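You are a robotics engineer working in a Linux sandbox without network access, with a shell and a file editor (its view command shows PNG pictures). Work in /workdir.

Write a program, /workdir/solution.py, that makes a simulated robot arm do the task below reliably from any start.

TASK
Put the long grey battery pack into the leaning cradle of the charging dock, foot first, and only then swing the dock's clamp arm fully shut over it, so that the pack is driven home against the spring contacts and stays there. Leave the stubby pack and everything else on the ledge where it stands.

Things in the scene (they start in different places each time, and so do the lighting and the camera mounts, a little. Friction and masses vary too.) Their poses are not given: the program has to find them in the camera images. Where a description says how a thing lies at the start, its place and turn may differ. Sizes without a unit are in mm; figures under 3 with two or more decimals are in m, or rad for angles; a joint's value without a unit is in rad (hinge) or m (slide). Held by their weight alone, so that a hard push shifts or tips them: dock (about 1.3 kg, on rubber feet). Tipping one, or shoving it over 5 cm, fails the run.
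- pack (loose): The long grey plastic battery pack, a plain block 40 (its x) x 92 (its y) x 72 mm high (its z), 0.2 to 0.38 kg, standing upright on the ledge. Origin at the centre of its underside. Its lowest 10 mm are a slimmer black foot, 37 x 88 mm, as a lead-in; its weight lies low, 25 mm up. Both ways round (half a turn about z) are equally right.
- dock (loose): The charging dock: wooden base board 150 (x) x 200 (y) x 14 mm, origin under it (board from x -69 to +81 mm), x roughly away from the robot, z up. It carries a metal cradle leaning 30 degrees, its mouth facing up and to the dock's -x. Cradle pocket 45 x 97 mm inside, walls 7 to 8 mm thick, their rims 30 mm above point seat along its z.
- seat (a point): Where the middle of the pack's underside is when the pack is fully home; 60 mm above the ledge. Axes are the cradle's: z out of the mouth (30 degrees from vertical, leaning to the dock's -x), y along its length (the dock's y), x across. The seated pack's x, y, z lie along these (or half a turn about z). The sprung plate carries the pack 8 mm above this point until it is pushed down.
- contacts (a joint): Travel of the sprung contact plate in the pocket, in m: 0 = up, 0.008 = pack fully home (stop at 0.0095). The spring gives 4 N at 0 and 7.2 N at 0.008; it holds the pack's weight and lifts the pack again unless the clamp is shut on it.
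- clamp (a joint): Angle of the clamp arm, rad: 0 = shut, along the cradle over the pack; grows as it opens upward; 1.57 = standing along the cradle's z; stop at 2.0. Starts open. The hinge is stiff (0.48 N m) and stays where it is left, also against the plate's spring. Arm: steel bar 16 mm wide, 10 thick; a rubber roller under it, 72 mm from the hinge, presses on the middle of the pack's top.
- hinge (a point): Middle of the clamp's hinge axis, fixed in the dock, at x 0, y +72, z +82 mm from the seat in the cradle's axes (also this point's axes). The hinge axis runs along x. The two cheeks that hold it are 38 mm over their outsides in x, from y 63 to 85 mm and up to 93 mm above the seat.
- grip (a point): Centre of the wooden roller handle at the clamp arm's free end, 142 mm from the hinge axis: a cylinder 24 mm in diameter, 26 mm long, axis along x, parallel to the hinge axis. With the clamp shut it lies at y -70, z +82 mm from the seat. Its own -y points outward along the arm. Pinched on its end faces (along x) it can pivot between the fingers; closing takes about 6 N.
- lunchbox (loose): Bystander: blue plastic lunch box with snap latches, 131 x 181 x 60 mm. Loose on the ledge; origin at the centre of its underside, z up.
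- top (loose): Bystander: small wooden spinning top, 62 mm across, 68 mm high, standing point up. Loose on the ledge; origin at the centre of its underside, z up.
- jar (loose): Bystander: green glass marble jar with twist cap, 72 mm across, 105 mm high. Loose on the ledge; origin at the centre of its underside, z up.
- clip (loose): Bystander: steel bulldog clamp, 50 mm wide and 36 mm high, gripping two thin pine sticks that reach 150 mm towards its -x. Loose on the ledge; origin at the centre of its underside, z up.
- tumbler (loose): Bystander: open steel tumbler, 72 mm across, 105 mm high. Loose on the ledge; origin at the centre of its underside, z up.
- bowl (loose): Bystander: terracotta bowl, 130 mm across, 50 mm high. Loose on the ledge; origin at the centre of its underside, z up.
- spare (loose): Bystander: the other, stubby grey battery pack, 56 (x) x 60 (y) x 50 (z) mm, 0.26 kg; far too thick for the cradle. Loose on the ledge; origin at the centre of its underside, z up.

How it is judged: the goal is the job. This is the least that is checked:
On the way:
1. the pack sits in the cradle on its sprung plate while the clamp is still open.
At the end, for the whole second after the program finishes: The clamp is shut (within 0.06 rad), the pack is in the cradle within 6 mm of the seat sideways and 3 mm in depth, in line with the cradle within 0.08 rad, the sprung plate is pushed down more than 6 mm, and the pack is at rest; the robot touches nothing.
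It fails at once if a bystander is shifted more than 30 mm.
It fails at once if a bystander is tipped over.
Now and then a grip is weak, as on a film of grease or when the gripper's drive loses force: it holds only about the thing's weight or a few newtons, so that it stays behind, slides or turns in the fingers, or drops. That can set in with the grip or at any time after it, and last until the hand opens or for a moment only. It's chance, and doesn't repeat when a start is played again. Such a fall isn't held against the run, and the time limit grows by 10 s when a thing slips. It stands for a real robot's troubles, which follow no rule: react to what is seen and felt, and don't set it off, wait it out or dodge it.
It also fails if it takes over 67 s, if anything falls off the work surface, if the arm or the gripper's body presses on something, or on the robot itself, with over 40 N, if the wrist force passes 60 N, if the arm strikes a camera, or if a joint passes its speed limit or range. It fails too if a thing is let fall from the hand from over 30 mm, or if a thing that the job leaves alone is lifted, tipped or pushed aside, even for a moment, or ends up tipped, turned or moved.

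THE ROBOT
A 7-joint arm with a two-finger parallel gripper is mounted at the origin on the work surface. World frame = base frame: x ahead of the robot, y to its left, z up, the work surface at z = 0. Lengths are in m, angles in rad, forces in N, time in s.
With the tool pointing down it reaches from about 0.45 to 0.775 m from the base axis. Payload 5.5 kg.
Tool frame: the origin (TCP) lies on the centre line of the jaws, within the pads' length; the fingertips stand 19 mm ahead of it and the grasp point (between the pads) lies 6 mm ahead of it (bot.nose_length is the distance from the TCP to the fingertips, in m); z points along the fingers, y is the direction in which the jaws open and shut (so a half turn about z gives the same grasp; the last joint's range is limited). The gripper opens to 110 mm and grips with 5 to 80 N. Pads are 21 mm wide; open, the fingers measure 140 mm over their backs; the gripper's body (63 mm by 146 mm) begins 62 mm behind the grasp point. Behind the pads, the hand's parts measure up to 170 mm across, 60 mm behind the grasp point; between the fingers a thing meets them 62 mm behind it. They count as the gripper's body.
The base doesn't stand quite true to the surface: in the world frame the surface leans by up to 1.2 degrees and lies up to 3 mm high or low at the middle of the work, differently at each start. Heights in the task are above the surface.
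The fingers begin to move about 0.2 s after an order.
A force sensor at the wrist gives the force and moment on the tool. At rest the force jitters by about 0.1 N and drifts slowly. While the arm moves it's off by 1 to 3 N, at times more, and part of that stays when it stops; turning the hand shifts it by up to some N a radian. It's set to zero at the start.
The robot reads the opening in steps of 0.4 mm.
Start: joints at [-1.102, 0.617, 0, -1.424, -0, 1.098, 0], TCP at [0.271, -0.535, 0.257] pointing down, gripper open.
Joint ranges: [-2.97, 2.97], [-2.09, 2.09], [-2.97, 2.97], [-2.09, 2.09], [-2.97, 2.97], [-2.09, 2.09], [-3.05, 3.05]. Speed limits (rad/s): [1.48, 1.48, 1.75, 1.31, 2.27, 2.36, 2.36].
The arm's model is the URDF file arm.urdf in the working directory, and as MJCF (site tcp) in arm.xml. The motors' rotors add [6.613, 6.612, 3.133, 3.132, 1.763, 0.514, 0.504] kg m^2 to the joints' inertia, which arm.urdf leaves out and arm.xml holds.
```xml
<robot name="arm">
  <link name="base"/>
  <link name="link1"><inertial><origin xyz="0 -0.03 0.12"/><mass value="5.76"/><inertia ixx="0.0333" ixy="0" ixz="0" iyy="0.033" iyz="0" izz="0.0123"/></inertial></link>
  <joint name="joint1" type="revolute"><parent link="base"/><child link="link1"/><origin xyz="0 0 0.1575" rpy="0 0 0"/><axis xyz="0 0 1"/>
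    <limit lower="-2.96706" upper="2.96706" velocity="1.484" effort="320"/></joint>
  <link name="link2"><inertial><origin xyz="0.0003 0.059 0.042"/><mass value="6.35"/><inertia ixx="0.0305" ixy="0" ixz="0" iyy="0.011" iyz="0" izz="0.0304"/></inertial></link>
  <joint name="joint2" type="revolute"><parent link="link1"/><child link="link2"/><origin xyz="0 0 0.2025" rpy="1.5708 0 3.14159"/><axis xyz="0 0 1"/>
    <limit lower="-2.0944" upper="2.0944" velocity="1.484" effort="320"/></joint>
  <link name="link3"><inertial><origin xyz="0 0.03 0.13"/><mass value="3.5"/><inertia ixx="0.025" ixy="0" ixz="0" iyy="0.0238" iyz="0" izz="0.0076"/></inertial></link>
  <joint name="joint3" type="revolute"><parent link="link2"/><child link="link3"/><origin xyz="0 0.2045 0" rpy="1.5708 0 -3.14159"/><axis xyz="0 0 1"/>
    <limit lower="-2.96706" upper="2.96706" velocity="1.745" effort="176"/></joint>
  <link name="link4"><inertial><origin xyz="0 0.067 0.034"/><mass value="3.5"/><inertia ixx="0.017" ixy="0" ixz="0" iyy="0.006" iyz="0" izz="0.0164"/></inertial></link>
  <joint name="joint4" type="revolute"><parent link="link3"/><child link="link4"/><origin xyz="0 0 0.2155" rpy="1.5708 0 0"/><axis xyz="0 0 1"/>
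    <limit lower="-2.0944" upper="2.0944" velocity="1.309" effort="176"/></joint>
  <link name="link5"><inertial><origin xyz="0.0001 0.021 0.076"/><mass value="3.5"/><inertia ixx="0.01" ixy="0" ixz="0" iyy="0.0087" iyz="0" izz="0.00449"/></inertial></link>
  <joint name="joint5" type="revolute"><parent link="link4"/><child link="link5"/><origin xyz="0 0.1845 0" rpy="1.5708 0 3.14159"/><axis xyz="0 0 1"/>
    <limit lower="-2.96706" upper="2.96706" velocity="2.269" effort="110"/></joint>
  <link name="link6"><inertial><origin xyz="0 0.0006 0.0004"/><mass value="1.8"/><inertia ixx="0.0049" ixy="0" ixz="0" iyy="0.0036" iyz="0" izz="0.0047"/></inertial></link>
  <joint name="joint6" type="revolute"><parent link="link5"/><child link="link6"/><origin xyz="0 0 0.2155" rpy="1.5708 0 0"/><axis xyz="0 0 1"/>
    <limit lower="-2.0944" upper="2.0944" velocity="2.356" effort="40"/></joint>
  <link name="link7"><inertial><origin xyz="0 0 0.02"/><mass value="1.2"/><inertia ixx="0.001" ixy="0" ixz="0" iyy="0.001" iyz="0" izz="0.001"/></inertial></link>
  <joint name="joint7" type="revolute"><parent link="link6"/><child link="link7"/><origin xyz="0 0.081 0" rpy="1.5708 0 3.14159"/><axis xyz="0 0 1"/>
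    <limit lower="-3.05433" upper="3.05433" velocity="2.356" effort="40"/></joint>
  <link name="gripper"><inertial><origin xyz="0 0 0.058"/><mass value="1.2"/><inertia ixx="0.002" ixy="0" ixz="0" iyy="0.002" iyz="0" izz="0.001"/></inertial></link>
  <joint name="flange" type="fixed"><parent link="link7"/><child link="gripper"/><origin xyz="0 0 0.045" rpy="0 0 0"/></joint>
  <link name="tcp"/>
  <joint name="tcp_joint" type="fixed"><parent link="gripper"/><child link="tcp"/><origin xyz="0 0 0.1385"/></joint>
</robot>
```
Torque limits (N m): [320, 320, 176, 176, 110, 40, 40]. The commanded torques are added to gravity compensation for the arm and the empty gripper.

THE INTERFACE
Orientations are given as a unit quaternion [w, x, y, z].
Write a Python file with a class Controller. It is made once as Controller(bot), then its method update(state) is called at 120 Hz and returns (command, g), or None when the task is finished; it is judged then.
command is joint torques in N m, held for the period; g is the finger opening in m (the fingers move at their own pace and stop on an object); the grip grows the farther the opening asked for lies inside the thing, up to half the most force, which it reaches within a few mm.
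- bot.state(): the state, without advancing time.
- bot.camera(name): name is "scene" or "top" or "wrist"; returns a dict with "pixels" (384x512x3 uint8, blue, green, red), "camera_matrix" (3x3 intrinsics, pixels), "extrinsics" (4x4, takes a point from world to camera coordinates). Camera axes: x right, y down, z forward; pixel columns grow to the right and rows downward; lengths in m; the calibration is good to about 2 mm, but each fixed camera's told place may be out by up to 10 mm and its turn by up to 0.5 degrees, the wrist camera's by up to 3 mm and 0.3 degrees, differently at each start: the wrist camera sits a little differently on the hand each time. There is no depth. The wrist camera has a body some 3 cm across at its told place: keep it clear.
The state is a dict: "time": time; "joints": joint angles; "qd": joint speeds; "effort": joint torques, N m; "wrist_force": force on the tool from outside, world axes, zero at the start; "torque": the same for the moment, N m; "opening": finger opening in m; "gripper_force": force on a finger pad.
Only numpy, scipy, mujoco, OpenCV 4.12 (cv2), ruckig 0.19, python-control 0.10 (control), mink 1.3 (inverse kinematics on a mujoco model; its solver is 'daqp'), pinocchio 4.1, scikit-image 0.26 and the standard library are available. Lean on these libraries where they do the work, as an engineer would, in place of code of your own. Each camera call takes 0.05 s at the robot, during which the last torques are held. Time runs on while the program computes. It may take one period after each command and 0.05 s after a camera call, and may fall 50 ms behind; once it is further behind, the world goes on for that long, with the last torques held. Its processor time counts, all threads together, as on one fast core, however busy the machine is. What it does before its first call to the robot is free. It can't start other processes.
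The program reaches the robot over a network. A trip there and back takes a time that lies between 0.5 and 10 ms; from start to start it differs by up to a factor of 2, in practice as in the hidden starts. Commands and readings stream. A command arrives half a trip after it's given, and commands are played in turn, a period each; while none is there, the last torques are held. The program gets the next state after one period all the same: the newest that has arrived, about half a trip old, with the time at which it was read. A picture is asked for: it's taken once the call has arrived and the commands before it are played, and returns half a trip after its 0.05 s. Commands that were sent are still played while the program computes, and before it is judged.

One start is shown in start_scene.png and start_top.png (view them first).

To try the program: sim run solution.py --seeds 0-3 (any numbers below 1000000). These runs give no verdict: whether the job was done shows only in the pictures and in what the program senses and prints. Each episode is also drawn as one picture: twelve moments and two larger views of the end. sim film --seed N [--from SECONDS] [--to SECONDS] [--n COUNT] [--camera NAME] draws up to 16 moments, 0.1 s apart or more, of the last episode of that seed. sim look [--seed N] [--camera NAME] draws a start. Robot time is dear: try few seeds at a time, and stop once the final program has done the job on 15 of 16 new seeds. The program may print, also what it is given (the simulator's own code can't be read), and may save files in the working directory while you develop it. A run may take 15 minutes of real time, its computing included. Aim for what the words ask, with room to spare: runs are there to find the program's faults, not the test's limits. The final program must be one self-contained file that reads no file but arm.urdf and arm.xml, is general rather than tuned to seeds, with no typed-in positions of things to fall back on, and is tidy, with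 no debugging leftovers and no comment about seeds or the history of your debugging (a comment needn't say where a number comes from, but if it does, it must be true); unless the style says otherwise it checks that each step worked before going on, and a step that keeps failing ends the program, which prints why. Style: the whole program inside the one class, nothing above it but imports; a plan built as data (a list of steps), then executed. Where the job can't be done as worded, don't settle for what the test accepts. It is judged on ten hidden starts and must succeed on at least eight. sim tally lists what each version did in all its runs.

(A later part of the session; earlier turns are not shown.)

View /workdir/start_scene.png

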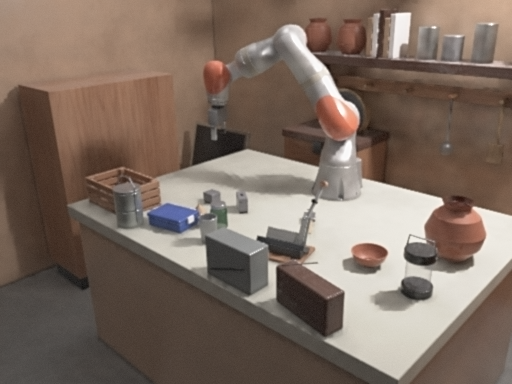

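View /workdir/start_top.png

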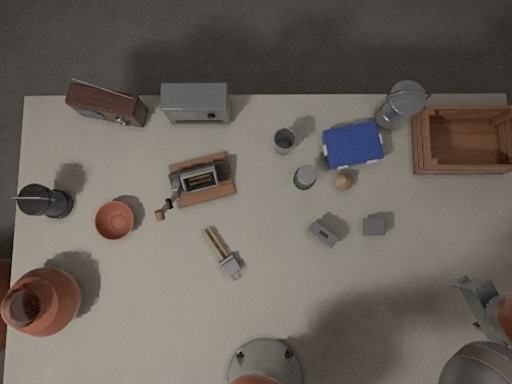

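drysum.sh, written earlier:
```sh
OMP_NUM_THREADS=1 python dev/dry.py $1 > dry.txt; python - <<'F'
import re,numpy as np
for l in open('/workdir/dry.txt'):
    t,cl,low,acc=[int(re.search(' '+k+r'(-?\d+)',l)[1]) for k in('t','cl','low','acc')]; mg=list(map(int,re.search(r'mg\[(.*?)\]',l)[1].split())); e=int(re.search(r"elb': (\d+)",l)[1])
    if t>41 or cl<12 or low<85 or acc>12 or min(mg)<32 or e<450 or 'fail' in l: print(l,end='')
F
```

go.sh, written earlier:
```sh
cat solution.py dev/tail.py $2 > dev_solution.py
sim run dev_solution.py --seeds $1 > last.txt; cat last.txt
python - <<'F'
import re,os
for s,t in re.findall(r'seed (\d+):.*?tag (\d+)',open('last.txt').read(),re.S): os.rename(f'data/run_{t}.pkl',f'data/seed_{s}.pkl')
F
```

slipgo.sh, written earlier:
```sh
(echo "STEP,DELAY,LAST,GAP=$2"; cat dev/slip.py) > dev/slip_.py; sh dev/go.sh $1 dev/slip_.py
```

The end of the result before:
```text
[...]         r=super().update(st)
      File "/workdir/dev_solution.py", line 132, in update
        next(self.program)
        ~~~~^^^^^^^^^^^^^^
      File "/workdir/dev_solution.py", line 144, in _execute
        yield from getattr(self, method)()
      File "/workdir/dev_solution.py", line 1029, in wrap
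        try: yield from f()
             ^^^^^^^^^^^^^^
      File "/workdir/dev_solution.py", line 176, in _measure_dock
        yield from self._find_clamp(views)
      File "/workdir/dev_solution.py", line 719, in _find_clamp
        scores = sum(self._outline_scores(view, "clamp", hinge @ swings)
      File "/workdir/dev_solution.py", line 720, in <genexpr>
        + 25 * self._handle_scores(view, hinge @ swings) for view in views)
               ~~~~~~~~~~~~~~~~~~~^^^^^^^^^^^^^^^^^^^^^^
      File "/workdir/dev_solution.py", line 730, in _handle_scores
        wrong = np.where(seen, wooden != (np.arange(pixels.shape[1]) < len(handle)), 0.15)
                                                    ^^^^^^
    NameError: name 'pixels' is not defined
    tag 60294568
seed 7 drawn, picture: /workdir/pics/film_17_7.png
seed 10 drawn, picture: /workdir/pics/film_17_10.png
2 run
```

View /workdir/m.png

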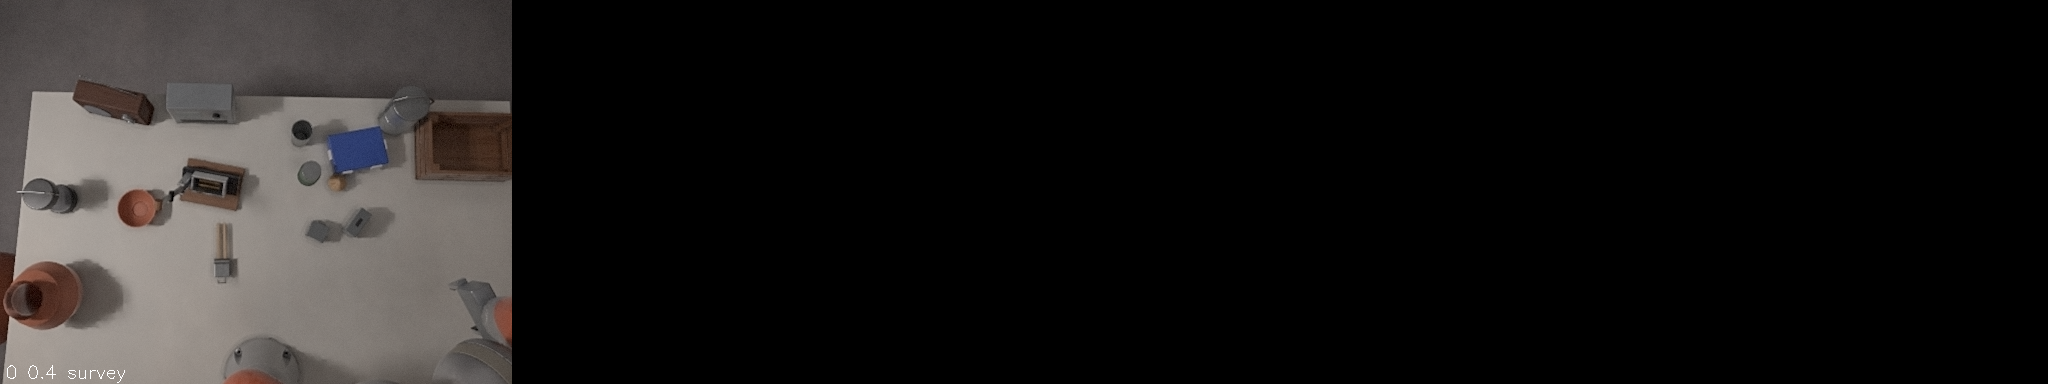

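```bash
cd /workdir; sed -i 's/np.arange(pixels.shape\[1\])/np.arange(seen.shape[1])/' solution.py; wc -l solution.py; grep -o "def [a-z_]*" solution.py | sort | uniq -d; python -m pyflakes solution.py; python dev/t2.py 4 | cut -c1-220 && sh dev/slipgo.sh 7,10 "'carry pack',0.3,0.4,0.042"; python dev/show.py 10 | tail -n +16; cp m.png m2.png; python dev/show.py 7 | tail -n +16
```

View /workdir/m.png

```text
1018 solution.py
4 [400.15 256.79 194.77] [ -64.65  -18.18 -117.09  -14.96    0.03  -89.97]
{'left pad': 0.86, 'right pad': 0.89} [-0.14 -0.67  3.92  0.    0.    0.  ]
{'dock': 0.98} [608.17 190.09   0.15   0.     0.   -14.01]
{'left pad': 0.86, 'right pad': 0.89, 'dock': 0.97, 'cradle': 0.9} [-0.37 -1.05  4.08 -0.13  0.04 -0.14] [608.02 189.09   0.6   -0.33   0.65 -14.34]
{'clamp': 0.76} [   0.      0.      0.   -107.46    0.      0.  ]
{'left pad': 0.86, 'right pad': 0.85, 'dock': 1.0, 'cradle': 0.93, 'clamp': 0.81} [-0.34 -1.05  4.14 -0.12  0.01 -0.17] [607.74 189.11   1.01  -0.29   0.58 -14.38] [   0.      0.      0.   -107.51    0.      0.  ]
[array([0.06, 0.21]), array([-0.25,  0.41]), array([0.26, 0.57]), array([0.22, 0.2 ]), array([-0.18,  0.19])]
[array([0.1 , 0.22]), array([-0.2 ,  0.34]), array([0.3 , 0.62]), array([0.35, 0.32]), array([-0.26,  0.14])]
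[array([0.24, 0.25]), array([-0.14,  0.39]), array([-0.15,  0.57]), array([0.28, 0.26]), array([-0.26,  0.15])]
seed 7: stopped at 87.00 s: out of time (87.0 s, 0.57 s of it while the program computed)
  peaks (forces smoothed over 0.04 s; joint_speed as a share of its limit): {'wrist_N': 20.98, 'joint_speed': 0.75}
  printed:
    tag 61998901
    13.8 s: 'pick pack' failed: the pack has slipped by 4 mm; next: 'measure pack'
    25.7 s: 'carry pack' failed: the pack slipped out of the fingers; next: 'check seating'
    27.6 s: 'check seating' failed: the cradle's contacts are bare; next: 'measure pack'
    75.7 s: 'check clamp' failed: the pack is not driven home; next: 'shut clamp'
    83.1 s: 'check clamp' failed: the pack is not driven home; next: 'shut clamp'
seed 10: ran (64.83 s, 0.8 s of it while the program computed)
  peaks (forces smoothed over 0.04 s; joint_speed as a share of its limit): {'wrist_N': 22.67, 'joint_speed': 0.75}
  printed:
    tag 60294568
    16.2 s: 'carry pack' failed: the pack slipped out of the fingers; next: 'check seating'
    18.1 s: 'check seating' failed: the cradle's contacts are bare; next: 'measure pack'
    Done: the pack is home and the clamp is shut.
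seed 7 drawn, picture: /workdir/pics/film_19_7.png
seed 10 drawn, picture: /workdir/pics/film_19_10.png
2 run
16.22 == check seating
17.91 {'dock': 1.0} dock [606.43 120.66   1.04   0.37   0.73 -12.13] 
17.96 {'dock': 1.0, 'cradle': 0.92} dock [606.56 121.14   1.04   0.37   0.73 -12.15] 
18.11 {'clamp': 0.75} clamp [   0.     0.     0.  -106.8    0.     0. ] 
18.11 FAIL the cradle's contacts are bare
18.11 == measure pack
25.18 {'pack': 0.88, 'label': 0.5} pack [ 479.43 -385.36   18.79   77.89  -89.38  -86.26] 
25.18 == stand pack up
34.90 == measure pack
37.88 {'pack': 0.95, 'label': 1.0} pack [ 228.44 -377.54    3.12    0.31    0.22   50.86] 
37.88 == pick pack
37.93 tilt 0.0 slack 0.0
41.47 {'pack': 0.85, 'label': 1.0} pack [ -0.11  -0.21  58.21 179.96   0.    90.  ] 
42.54 == carry pack
45.33 {'pack': 0.97, 'label': 1.0} pack [ -0.41  -0.46  57.7  179.82   0.    90.  ] 
45.33 == insert pack
46.56 {'pack': 0.95, 'label': 1.0} pack [ -0.56  -0.47  57.71 179.7    0.    90.  ] 
49.83 == check seating
51.89 {'dock': 1.0} dock [606.44 120.72   1.04   0.37   0.73 -12.08] 
51.94 {'dock': 1.0, 'cradle': 0.51} dock [606.55 121.11   1.04   0.37   0.73 -12.12] 
52.09 {'clamp': 0.83} clamp [   0.      0.      0.   -106.81    0.      0.  ] 
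52.24 {'pack': 0.83, 'label': 1.0} pack [601.89 121.2   66.81   0.26 -29.79 -12.15] [-1.84 -0.48  7.65 -0.07 -0.52  0.16]
52.24 == shut clamp
61.58 == check clamp
63.17 {'dock': 0.94} dock [606.4  122.05   1.05   0.37   0.73 -12.09] 
63.23 {'dock': 0.91, 'cradle': 0.5} dock [606.29 122.03   1.05   0.37   0.73 -12.07] 
63.38 {'clamp': 0.77} clamp [0.   0.   0.   0.37 0.   0.  ] 
63.52 {'pack': 0.92} pack [605.44 121.66  60.85   0.63 -29.01 -12.53] [-1.42 -0.16  0.57  0.08  0.26 -0.22]
19.50 {'pack': 0.91, 'label': 1.0} pack [ 503.57 -298.1    -4.37    0.32   -1.26   54.16] 
19.50 == stand pack up
19.50 == pick pack
19.55 tilt -0.0 slack 0.0
23.22 {'pack': 0.98, 'label': 1.0} pack [  0.19  -0.02  58.91 179.86   0.    90.  ] 
24.29 == carry pack
25.68 FAIL the pack slipped out of the fingers
25.68 == check seating
27.42 {'dock': 1.0} dock [620.08 186.63   3.97   1.08  -0.41  -9.31] 
27.47 {'dock': 1.0, 'cradle': 0.87} dock [620.1  187.02   3.98   1.08  -0.41  -9.27] 
27.62 {'clamp': 0.85} clamp [   0.     0.     0.  -100.5    0.     0. ] 
27.62 FAIL the cradle's contacts are bare
27.62 == measure pack
34.66 {'pack': 0.91, 'label': 0.5} pack [ 543.36 -325.61   16.65 -140.98  -86.88  159.72] 
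34.66 == stand pack up
45.60 == measure pack
50.21 {'pack': 0.88, 'label': 1.0} pack [ 342.78 -535.42   -9.77   -0.22   -0.77   89.92] 
50.21 == pick pack
50.26 tilt 0.0 slack 0.0
53.42 {'pack': 0.95, 'label': 1.0} pack [   0.25   -0.13   58.79 -179.91    0.     90.01] 
54.50 == carry pack
57.42 {'pack': 0.98, 'label': 1.0} pack [   0.28   -0.25   58.54 -179.84    0.     90.01] 
57.42 == insert pack
58.63 {'pack': 0.98, 'label': 1.0} pack [   0.33   -0.21   58.45 -179.76    0.     90.01] 
61.88 == check seating
63.99 {'dock': 1.0} dock [620.06 186.68   3.97   1.08  -0.4   -9.36] 
64.04 {'dock': 1.0, 'cradle': 0.46} dock [620.17 187.15   3.98   1.08  -0.41  -9.31] 
64.19 {'clamp': 0.81} clamp [   0.      0.      0.   -100.42    0.      0.  ] 
64.34 {'pack': 0.82, 'label': 1.0} pack [613.89 186.3   69.62   1.11 -30.76  -9.62] [-1.99 -0.62  7.73  0.01 -0.35  0.27]
64.34 == shut clamp
73.78 == check clamp
75.36 {'dock': 0.92} dock [619.94 188.16   4.     1.08  -0.41  -9.26] 
75.41 {'dock': 0.89, 'cradle': 0.47} dock [619.92 187.93   3.99   1.08  -0.4   -9.37] 
75.56 {'clamp': 0.73} clamp [0.   0.   0.   0.29 0.   0.  ] 
75.71 {'pack': 0.63} pack [615.49 186.36  66.95   2.24 -30.44 -10.71] [-1.67 -1.07  4.45  0.62 -0.06 -0.62]
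75.71 FAIL the pack is not driven home
75.71 == shut clamp
81.22 == check clamp
82.78 {'dock': 0.98} dock [619.96 188.21   4.     1.08  -0.41  -9.31] 
82.83 {'dock': 0.95, 'cradle': 0.48} dock [619.93 188.33   4.     1.08  -0.41  -9.28] 
82.98 {'clamp': 0.8} clamp [0.   0.   0.   0.08 0.   0.  ] 
83.13 {'pack': 0.78} pack [615.32 186.62  67.1    2.27 -30.39 -10.68] [-1.74 -1.24  4.66  0.62 -0.   -0.66]
83.13 FAIL the pack is not driven home
```

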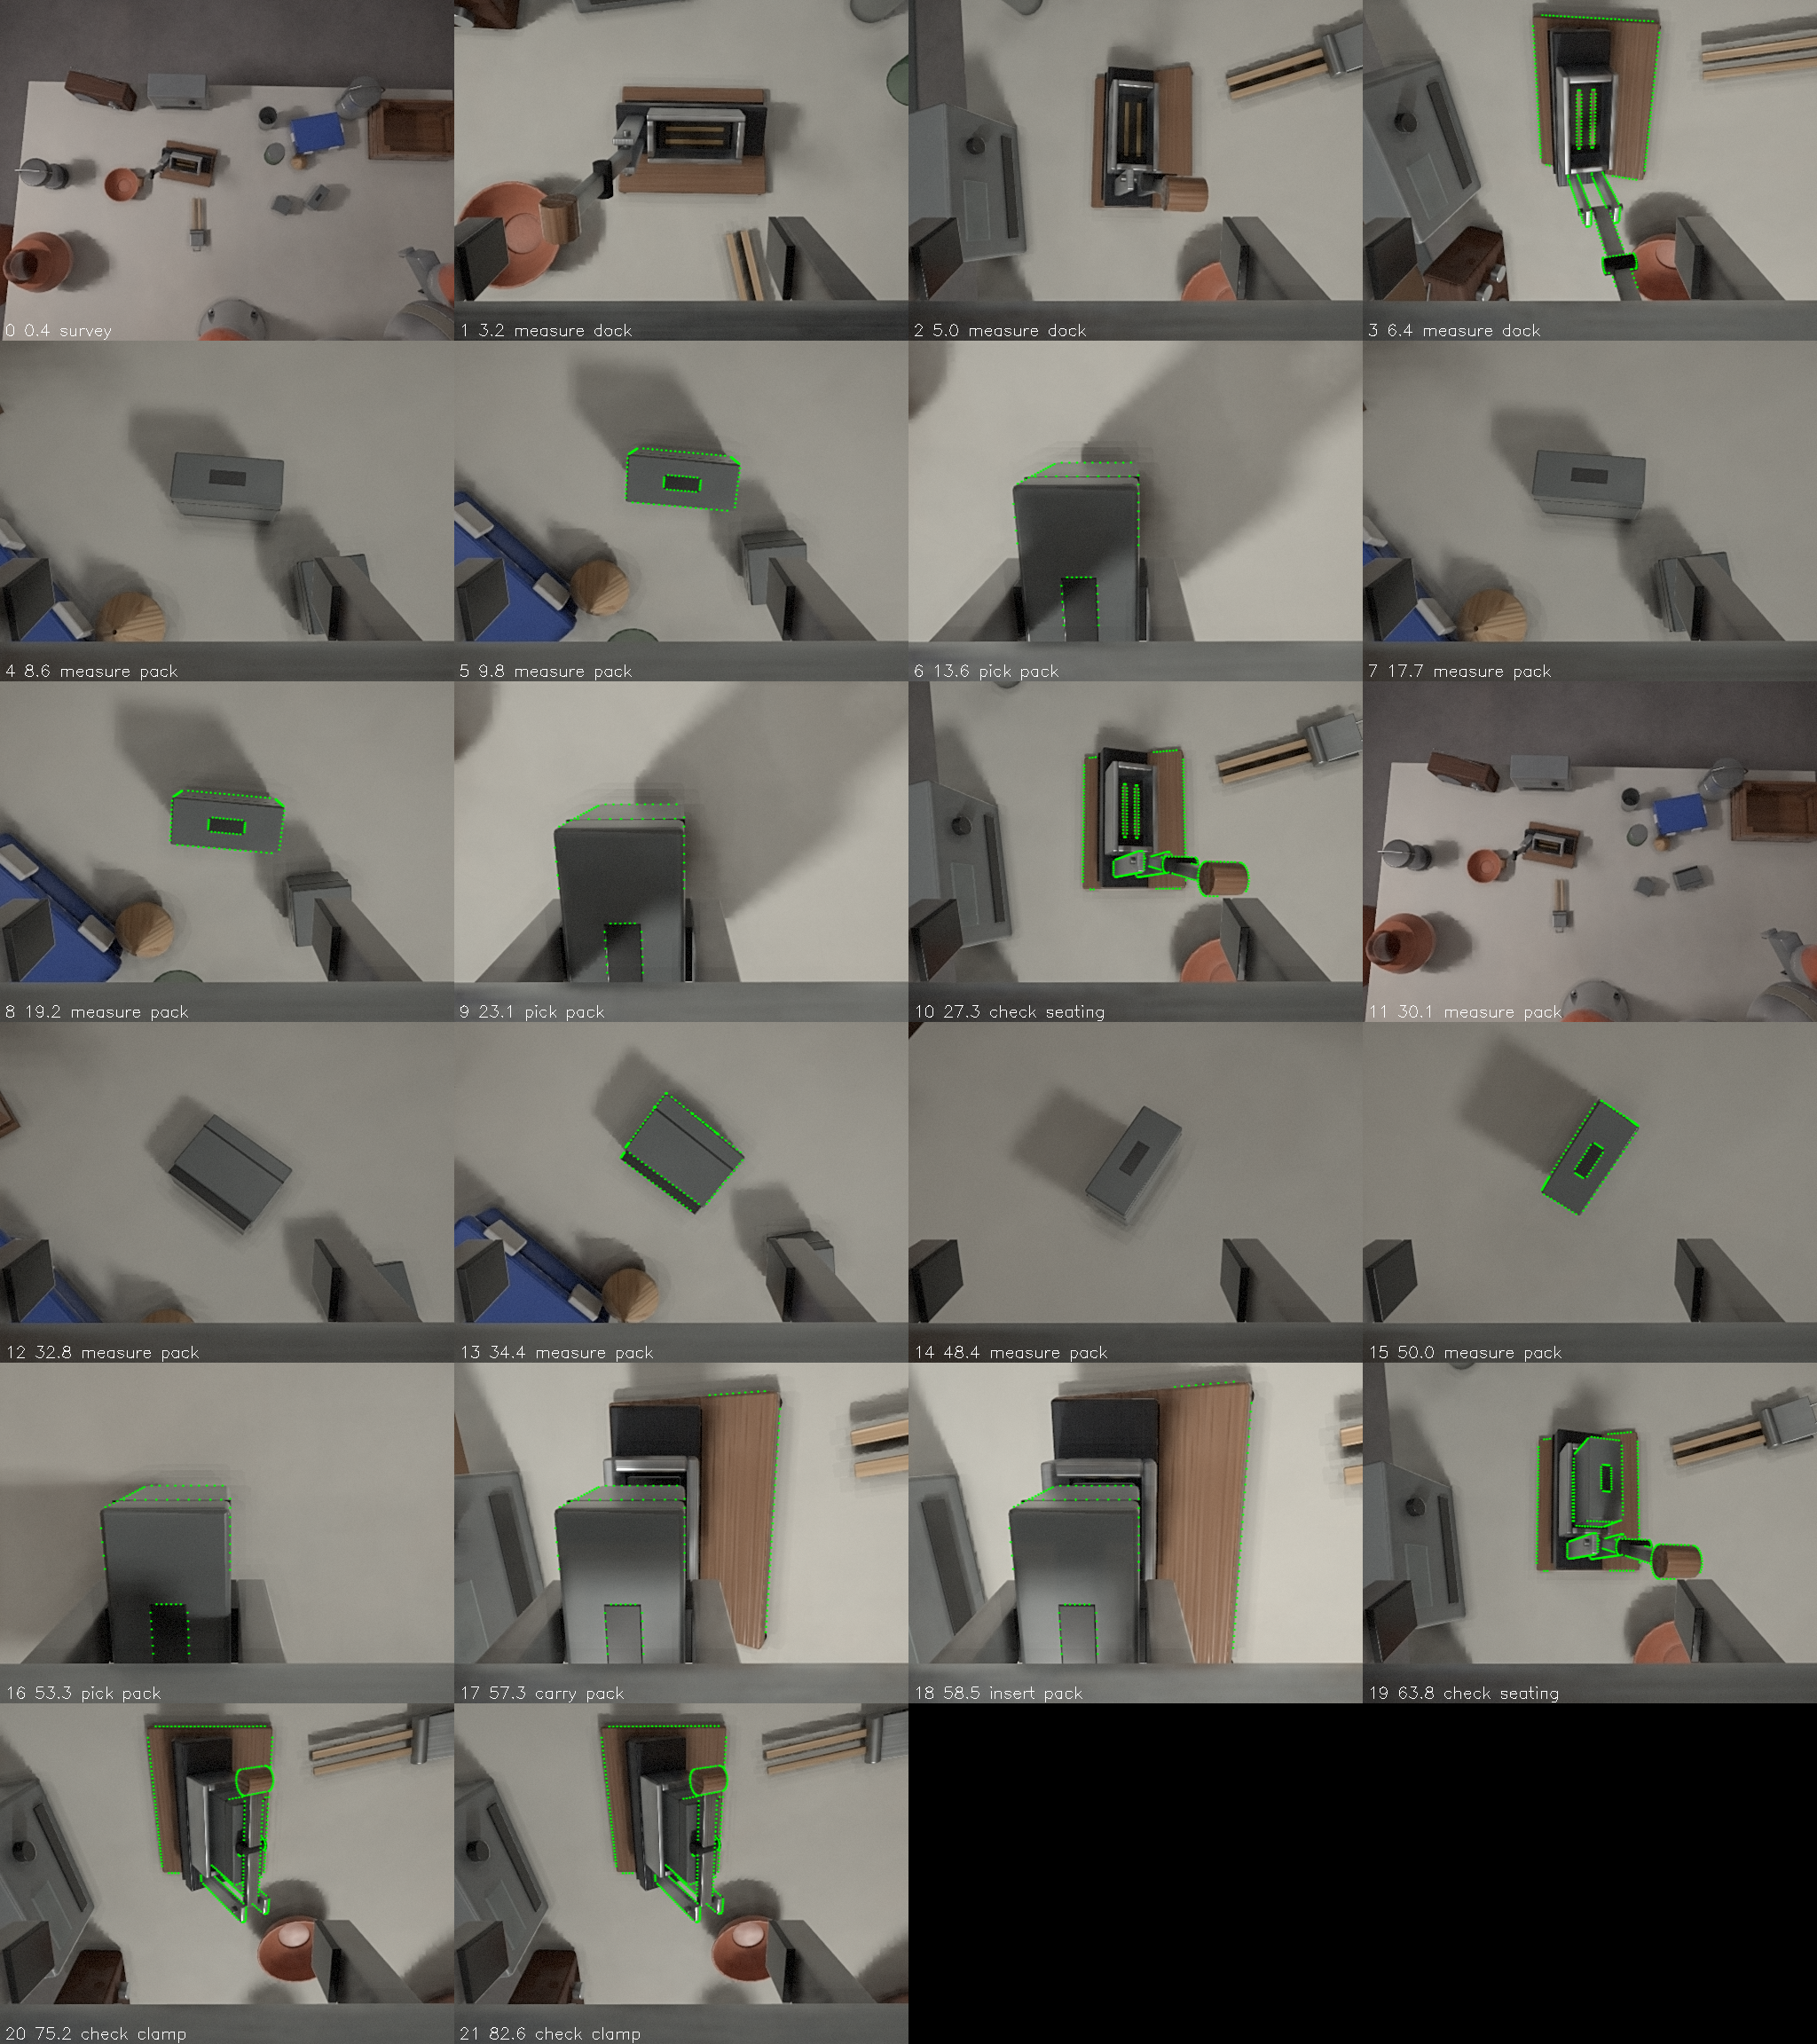

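```bash
cd /workdir; PYTHONPATH=dev python - <<'E'
from ed import F
f=F()
f.fn('_check_seating','''
    def _check_seating(self):
        if self.holding:
            yield from self._put_back()
        view = yield from self._review_dock(0.44, lean=0.2, tilt=0.2)
        cradle = self._frame("cradle")
        self.poses["pack"] = cradle @ self._pose((-0.002, 0, self.PLATE_HEIGHT))
        free = {"pack": [0.002, 0.003, 0.005, 0.02, 0.02, 0.02]}
        match = yield from self._refine([view], self.PACK, free, (5, 3, 2))
        seated = np.linalg.inv(cradle) @ self.poses["pack"]
        askew = Rotation.from_matrix(seated[:3, :3]).magnitude()
        offset = np.linalg.norm(seated[:3, 3] - (0, 0, self.PLATE_HEIGHT))
        self._require(min(match.values()) > 0.6 and askew < 0.1 and offset < 0.006,
                      "the pack is not sitting on the plate")
''')
f.rep('''        view = yield from self._review_dock(0.42, lean=0.0, tilt=-0.45)
''','''        """With the pack under it, the clamp can only be shut if the pack is home."""
        yield from self._review_dock(0.42, lean=0.0, tilt=-0.45)
''')
f.rep('''        height = yield from self._seated_height(view, 0.0, ["pack"])
        self._require(height < 0.003, "the pack is not driven home")
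''','')
f.rep("angle < 0.035","angle < 0.02")
a=f.s.index("    def _seated_height"); b=f.s.index("    def _looks_warm"); f.s=f.s[:a]+f.s[b:]
f.rep('''        yield from self._find_clamp([view])
''','''        yield from self._find_clamp([view])
        strips = itertools.product((-0.008, 0.008), np.linspace(-0.03, 0.03, 9), [self.PLATE_HEIGHT])
        brass, _ = self._looks_warm(view, self._apply(self._frame("cradle")[None], list(strips)))
        self._require(brass.mean() < 0.25, "the cradle is empty")
''')
f.rep('''"""Measures the clamp's angle again, and the dock in case it has slid."""''','''"""Measures the dock and the clamp again, and checks that the contacts are covered."""''')
f.rep('0, "y", "dark"),  # sides','0, "y", "any"),  # sides'); f.rep('0, "x", "dark")],  # its','0, "x", "any")],  # its')
f.rep('''        views = [(yield from self._view_pack(guess, tilt=0.3))]
        found = yield from self._spot_packs(views[0], guess)
''','''        views = [(yield from self._view_pack(guess, 0.3)), (yield from self._view_pack(guess, -0.2))]
        found = yield from self._spot_packs(views, guess)
''')
f.rep("        views.append((yield from self._view_pack(found[0], tilt=-0.2)))\n","")
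f.s=f.s.replace("self._spot_packs(self.overview)","self._spot_packs([self.overview])")
f.rep("def _spot_packs(self, view, near","def _spot_packs(self, views, near")
a=f.s.index("        hits = yield from self._scan(view, self.PACK_SIZE[2]"); b=f.s.index("        return [pose for value, pose in sorted")
f.s=f.s[:a]+'''        width, _, height = self.PACK_SIZE
        toppled = self._pose((-height / 2, 0, width / 2), np.array([1, 0, 1]) * np.pi / np.sqrt(2))
        stances = [(top, height, np.pi, np.eye(4))]
        if self.pick_place is not None:
            stances.append((side, width, 2 * np.pi, toppled))
        hits = []
        for view, (pattern, level, turns, stance) in itertools.product(views, stances):
            found = yield from self._scan(view, level, near, 0.08, 0.06, np.arange(0, turns, 0.09), pattern)
            hits += [(value, pose @ stance) for value, pose in found]
'''+f.s[b:]
f.save()
E
python -m pyflakes solution.py; python dev/t4.py 1 2 4 7 10 | cut -c1-110; sh dev/slipgo.sh 11,12 "'insert pack',0.0,0.4,0.0402";  sh dev/slipgo.sh 13 "'shut clamp',4.6,0.8,0.0275"; python - <<'E'
import sys; sys.path.insert(0,'dev')
from off import *
I=[]
for sd in (11,12,13):
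    S,L,N=load(sd); I+=[s['shot']['pixels'] for s in S[8:12]]
cv2.imwrite('m.png',grid(I,4))
E
```

View /workdir/m.png

```text
1 pick  1:0.0,-0.3 (1.00 1.00) | 1:0.0,-0.2 | 1:-0.0,0.3 | 2:-0.0,-0.6 | 2:-0.0,-0.6
1 carry 1:-0.2,0.8 (1.00 1.00) | 1:-0.2,0.9 | 1:-0.2,1.2 | 2:-0.0,1.2 | 2:-0.0,1.2
1 inser 1:0.1,-0.1 (1.00 1.00) | 1:0.0,0.0 | 1:0.0,0.2 | 2:0.0,-0.1 | 2:0.0,-0.1
10 pick  1:0.8,-0.6 (0.97 1.00) | 1:0.8,-0.5 | 1:0.8,-0.3 | 2:1.0,-0.4 | 2:1.0,-0.4
10 carry 1:-0.3,0.5 (0.97 1.00) | 1:-0.3,0.6 | 1:-0.3,0.7 | 2:-0.5,-0.1 | 2:-0.5,-0.1
10 inser 1:-0.2,-0.0 (0.95 1.00) | 1:-0.1,0.0 | 1:-0.2,0.2 | 2:-0.3,-0.4 | 2:-0.3,-0.4
2 pick  1:0.3,0.6 (1.00 1.00) | 1:0.3,0.7 | 1:0.3,0.9 | 2:0.4,0.9 | 2:0.4,0.9
2 carry 1:-0.0,-0.3 (0.93 1.00) | 1:-0.0,-0.3 | 1:-0.0,-0.1 | 2:-0.1,-0.5 | 2:-0.1,-0.5
2 inser 1:-0.1,-0.2 (0.89 1.00) | 1:-0.1,-0.1 | 1:-0.1,0.1 | 2:-0.3,-0.6 | 2:-0.3,-0.6
4 pick  1:-0.1,0.6 (0.88 1.00) | 1:-0.1,0.8 | 1:-0.2,1.1 | 2:-0.2,0.5 | 2:-0.2,0.5
4 carry 1:-0.1,0.2 (0.98 1.00) | 1:-0.1,0.3 | 1:-0.1,0.4 | 2:-0.1,0.1 | 2:-0.1,0.1
4 inser 1:-0.1,0.1 (0.98 1.00) | 1:-0.1,0.2 | 1:-0.1,0.3 | 2:-0.1,0.0 | 2:-0.1,0.0
7 pick  1:0.1,-3.8 (1.00 1.00) | 1:0.1,-3.6 | 2:0.0,-4.2 | 2:0.0,-4.2 | 2:0.0,-4.2
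7 carry 1:0.0,0.3 (0.98 1.00) | 1:0.0,0.4 | 1:-0.0,0.6 | 2:0.1,0.5 | 2:0.1,0.5
7 inser 1:0.1,0.1 (0.98 1.00) | 1:0.0,0.4 | 1:-0.2,2.3 | 2:0.1,0.4 | 2:0.1,0.4
seed 11: ran (37.02 s, 0.32 s of it while the program computed)
  peaks (forces smoothed over 0.04 s; joint_speed as a share of its limit): {'wrist_N': 20.31, 'joint_speed': 0.75}
  printed:
    tag 61199459
    Done: the pack is home and the clamp is shut.
seed 12: ran (36.96 s, 0.38 s of it while the program computed)
  peaks (forces smoothed over 0.04 s; joint_speed as a share of its limit): {'wrist_N': 20.33, 'joint_speed': 0.75}
  printed:
    tag 61160563
    Done: the pack is home and the clamp is shut.
seed 11 drawn, picture: /workdir/pics/film_21_11.png
seed 12 drawn, picture: /workdir/pics/film_21_12.png
2 run
seed 13: ran (46.5 s, 0.21 s of it while the program computed)
  peaks (forces smoothed over 0.04 s; joint_speed as a share of its limit): {'wrist_N': 21.19, 'joint_speed': 0.75}
  printed:
    tag 60936605
    33.3 s: 'shut clamp' failed: the handle slipped out of the fingers; next: 'check clamp'
    35.1 s: 'check clamp' failed: the clamp is still open by 1.04 rad; next: 'shut clamp'
    Done: the pack is home and the clamp is shut.
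seed 13 drawn, picture: /workdir/pics/film_22_13.png
1 run
```

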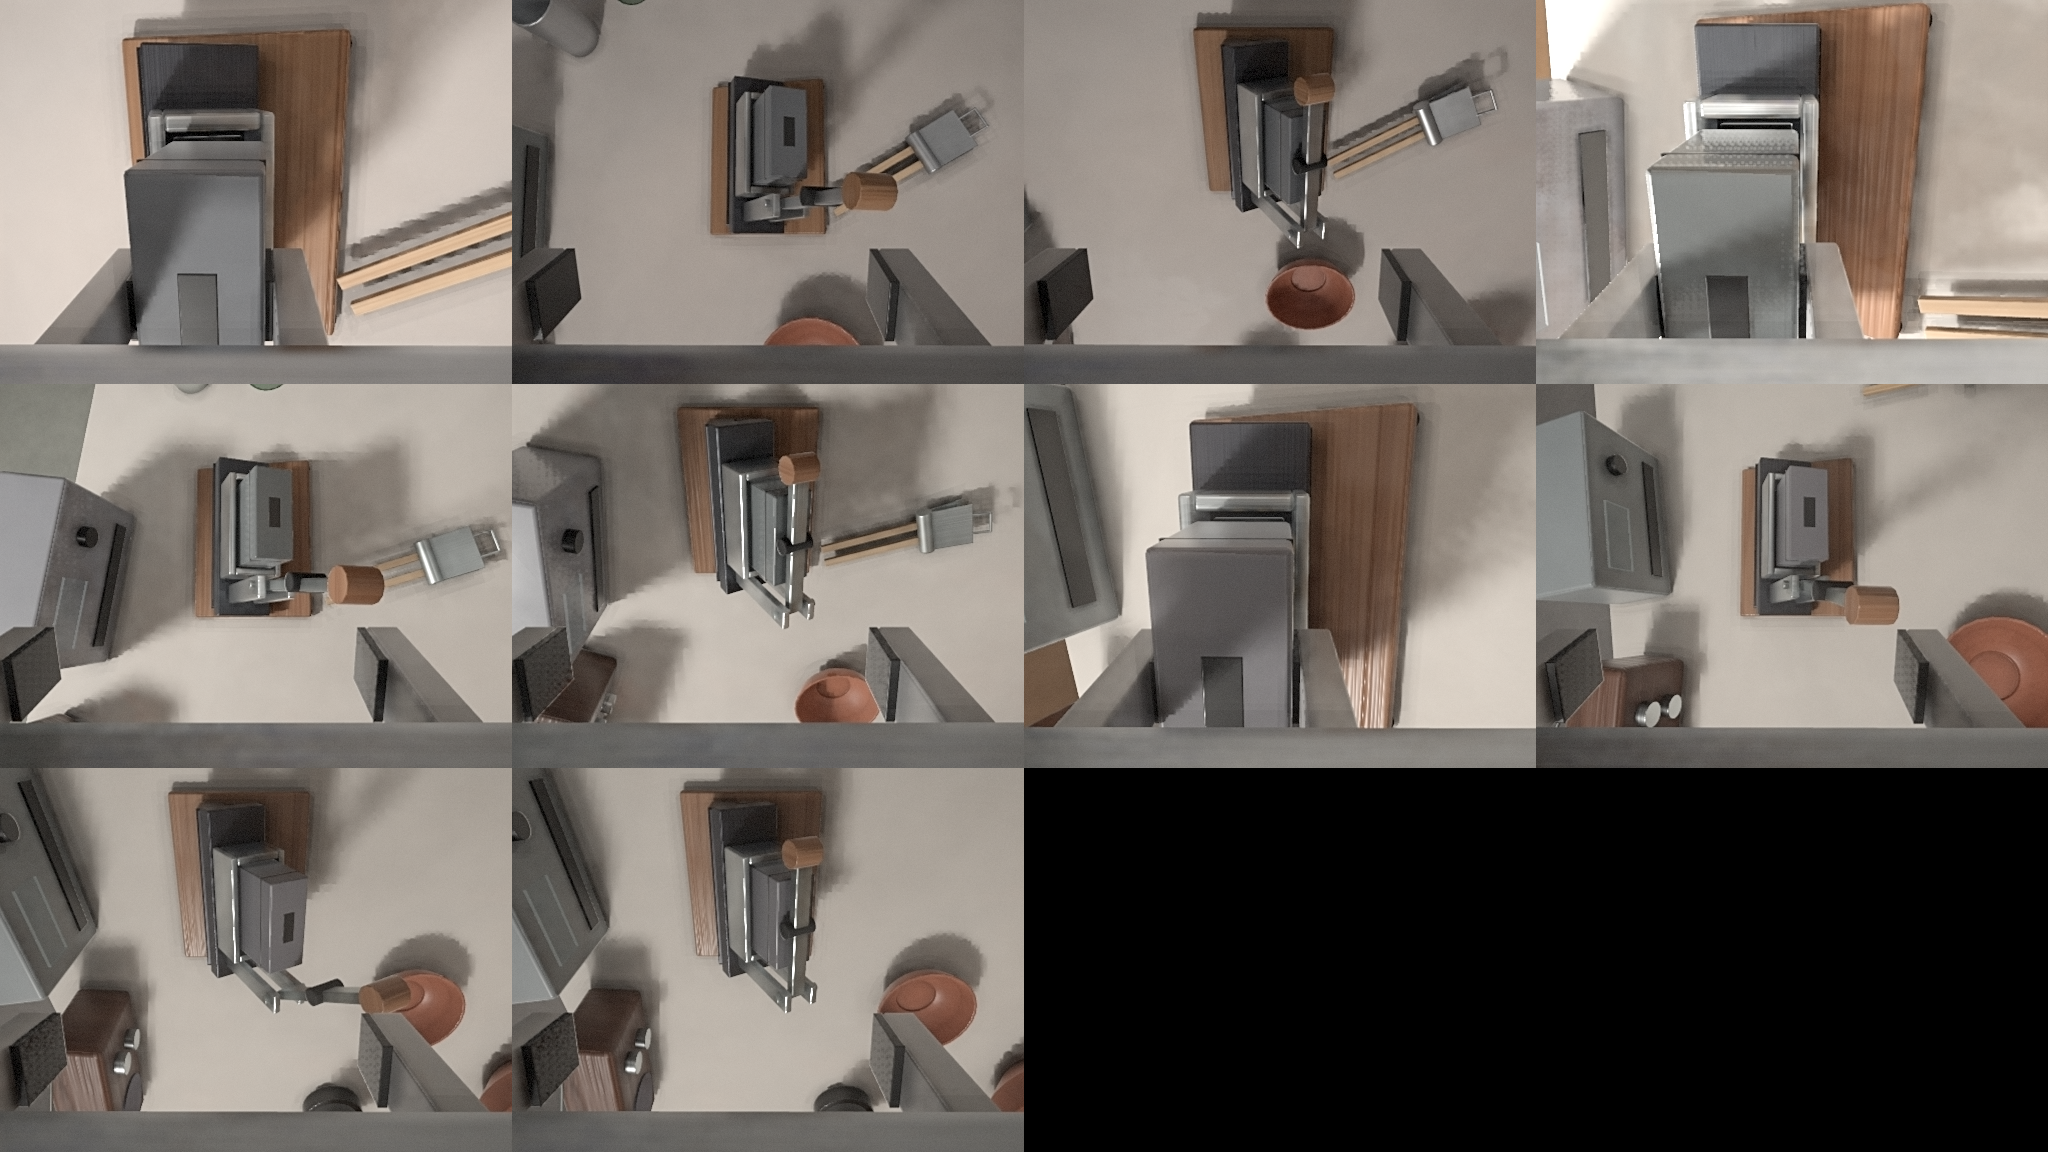

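```bash
cd /workdir; PYTHONPATH=dev python - <<'E'
from ed import F
f=F()
f.fn('_lost_pack','''
    def _lost_grip(self):
        """Notices when the pack or the handle has left the fingers."""
        if self.holding and self.state["opening"] < self.jaws + 0.01:
            self.holding, self.pack_guesses = False, []
            return True
        return self.pinching and self.state["gripper_force"] < 1
''')
f.s=f.s.replace("_lost_pack","_lost_grip")
f.rep('self._require(not dropped, "the pack slipped out of the fingers")','self._require(not dropped, "the fingers lost their hold")')
f.rep("over limit or a lost pack","over limit or a lost grip")
f.rep('''            self._require(self.state["gripper_force"] > 2, "the handle slipped out of the fingers")
''','')
f.rep('''"the fingers got no hold on the handle")
''','''"the fingers got no hold on the handle")
        self.pinching = True
''')
f.rep("        self.holding = False\n        self.pack_guesses = []","        self.holding = False\n        self.pinching = False\n        self.pack_guesses = []")
f.fn('_leave_handle','''
    def _leave_handle(self, distance):
        """Lets go and withdraws, taking the clamp to stay where the hand is."""
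        hinge = self._frame("cradle") @ self._pose(self.HINGE)
        _, y, z = self._apply(np.linalg.inv(hinge) @ self._tool(), (0, 0, self.GRASP_AHEAD))
        self.poses["clamp"] = self._pose(turn=(-np.arctan2(z, -y), 0, 0))
        self.q, self.pinching = np.array(self.state["joints"]), False
        yield from self._release(self.HANDLE_LENGTH + 0.04)
        yield from self._move_to(self._backed_off(self._tool(), distance), 0.12)
''')
f.rep("            yield from self._leave_handle()\n            raise\n        yield from self._leave_handle()","            yield from self._leave_handle(0.075)\n            raise\n        yield from self._leave_handle(0.05)")
f.fn('_backed_off','''
    def _backed_off(self, tool, distance):
        """The pose withdrawn along the fingers, and rolled about the jaws if the elbow needs it."""
        poses = [self._raised(tool @ self._pose((0, 0, -distance), (0, roll, 0)), 0.01)
                 for roll in sorted(np.linspace(-0.6, 0.6, 61), key=abs)]
        pose = next(filter(self._in_reach, poses), None)
        self._require(pose is not None, "no room to withdraw the hand")
        return pose
''')
f.save()
E
python dev/show.py 11 | tail -n +9; sed -i 's/s.ang=0; s.pin=True;/s.ang=0; s.pin=True; s.pinching=True;/' dev/dry.py; sh dev/drysum.sh 200;  sh dev/slipgo.sh 11,12 "'insert pack',0.0,0.4,0.042"; python - <<'E'
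import sys; sys.path.insert(0,'dev')
from off import *
I=[]
for sd in (11,12):
    S,L,N=load(sd); I+=[s['shot']['pixels'] for s in S[8:12]]
cv2.imwrite('m.png',grid(I,4))
S,L,N=load(7); print(L[(L[:,0]>12.4)&(L[:,0]<15)][::15][:,[0,16,17,19]])
E
```

View /workdir/m.png

```text
10.55 {'pack': 0.93, 'label': 1.0} pack [ 507.98 -212.32   -1.87   -0.23   -0.39   61.61] 
10.55 == stand pack up
10.55 == pick pack
10.60 tilt -0.0 slack 11.5
14.25 {'pack': 0.99, 'label': 1.0} pack [  0.08  -0.    58.62 179.84   0.    90.  ] 
15.32 == carry pack
17.41 {'pack': 1.0, 'label': 1.0} pack [ -0.28  -0.03  58.36 179.72   0.    90.  ] 
17.41 == insert pack
18.63 {'pack': 0.9, 'label': 1.0} pack [ -0.45  -0.18  60.34 179.74   0.    90.  ] 
22.12 == check seating
23.96 {'dock': 1.0} dock [501.53 170.3   -4.33  -0.37  -0.43  -1.06] 
24.01 {'dock': 1.0, 'cradle': 0.49} dock [501.53 170.8   -4.34  -0.37  -0.43  -0.99] 
24.16 {'clamp': 0.91} clamp [  0.     0.     0.   -91.68   0.     0.  ] 
24.31 {'pack': 0.93, 'label': 1.0} pack [495.69 170.97  60.33  -0.14 -31.02  -1.04] [-2.28 -0.35  6.75  0.16 -0.58 -0.24]
24.31 == shut clamp
33.14 == check clamp
35.52 {'dock': 0.9} dock [501.12 170.91  -4.34  -0.37  -0.43  -1.  ] 
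35.57 {'dock': 0.88, 'cradle': 0.43} dock [501.28 170.97  -4.34  -0.37  -0.43  -1.12] 
35.72 {'clamp': 0.83} clamp [0.   0.   0.   0.07 0.   0.  ] 
seed 11: ran (26.41 s, 0.9 s of it while the program computed)
  peaks (forces smoothed over 0.04 s; joint_speed as a share of its limit): {'wrist_N': 5.46, 'joint_speed': 0.75}
  printed:
    tag 61199459
    18.2 s: 'insert pack' failed: the fingers lost their hold; next: 'check seating'
    20.4 s: 'check seating' failed: the cradle is empty; next: 'measure pack'
    23.8 s: 'measure pack' failed: no way past the clamp; next: 'measure pack'
    23.9 s: 'measure pack' failed: no way past the clamp; next: 'measure pack'
    25.1 s: 'measure pack' failed: no way past the clamp; next: 'measure pack'
    Giving up: 'measure pack' failed 4 times: no way past the clamp
seed 12: ran (60.93 s, 0.53 s of it while the program computed)
  peaks (forces smoothed over 0.04 s; joint_speed as a share of its limit): {'wrist_N': 24.4, 'joint_speed': 0.75}
  printed:
    tag 61160563
    20.5 s: 'insert pack' failed: the hand met an unexpected force; next: 'check seating'
    30.8 s: 'check seating' failed: the cradle is empty; next: 'measure pack'
    Done: the pack is home and the clamp is shut.
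seed 11 drawn, picture: /workdir/pics/film_24_11.png
seed 12 drawn, picture: /workdir/pics/film_24_12.png
2 run
[[12.41 -0.07  0.06  0.  ]
 [12.53  0.19  0.06  0.  ]
 [12.66  0.13  0.05  0.  ]
 [12.78 -0.19  0.04 40.  ]
 [12.91 -2.44  0.04 39.99]
 [13.03 -3.1   0.04 39.99]
 [13.16 -2.8   0.04 39.99]
 [13.28 -2.77  0.04 39.99]
 [13.41 -2.76  0.04 39.99]
 [13.53 -2.55  0.04 40.  ]
 [13.71 -2.93  0.04 40.  ]
 [13.83 -2.88  0.04 40.  ]
 [13.96 -2.9   0.04 40.  ]
 [14.08 -2.96  0.04 40.  ]
 [14.21 -2.68  0.04 40.  ]
 [14.33 -2.67  0.04 40.  ]
 [14.46  2.78  0.04 40.  ]
 [14.58 -1.49  0.04 40.  ]
 [14.71 -2.8   0.04 40.  ]
 [14.83 -0.53  0.05  0.  ]
 [14.96 -0.09  0.06  0.  ]]
multiprocessing.pool.RemoteTraceback: 
"""
Traceback (most recent call last):
  File "/workdir/dev/dry.py", line 26, in one
    for _ in c.program:
             ^^^^^^^^^
  File "/workdir/solution.py", line 145, in _execute
    yield from getattr(self, method)()
  File "/workdir/solution.py", line 259, in _check_seating
    view = yield from self._review_dock(0.44, lean=0.2, tilt=0.2)
           ^^^^^^^^^^^^^^^^^^^^^^^^^^^^^^^^^^^^^^^^^^^^^^^^^^^^^^
  File "/workdir/solution.py", line 701, in _review_dock
    brass, _ = self._looks_warm(view, self._apply(self._frame("cradle")[None], list(strips)))
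               ~~~~~~~~~~~~~~~~^^^^^^^^^^^^^^^^^^^^^^^^^^^^^^^^^^^^^^^^^^^^^^^^^^^^^^^^^^^^^^
  File "/workdir/solution.py", line 748, in _looks_warm
    pixels = self._project(view, points).astype(np.float32)
             ~~~~~~~~~~~~~^^^^^^^^^^^^^^
  File "/workdir/solution.py", line 999, in _project
    rays = self._apply(self._camera(view), points) @ view["lens"].T
                       ~~~~~~~~~~~~^^^^^^
  File "/workdir/solution.py", line 996, in _camera
    return self.poses["mount"] @ view["told"] if view["camera"] == "wrist" else view["told"]
                                                 ~~~~^^^^^^^^^^
TypeError: 'NoneType' object is not subscriptable
"""

The above exception was the direct cause of the following exception:

Traceback (most recent call last):
  File "/workdir/dev/dry.py", line 35, in <module>
    for l in mp.Pool(4).map(one,range(int(sys.argv[1]))): print(l)
             ~~~~~~~~~~~~~~^^^^^^^^^^^^^^^^^^^^^^^^^^^^^
TypeError: 'NoneType' object is not subscriptable
```

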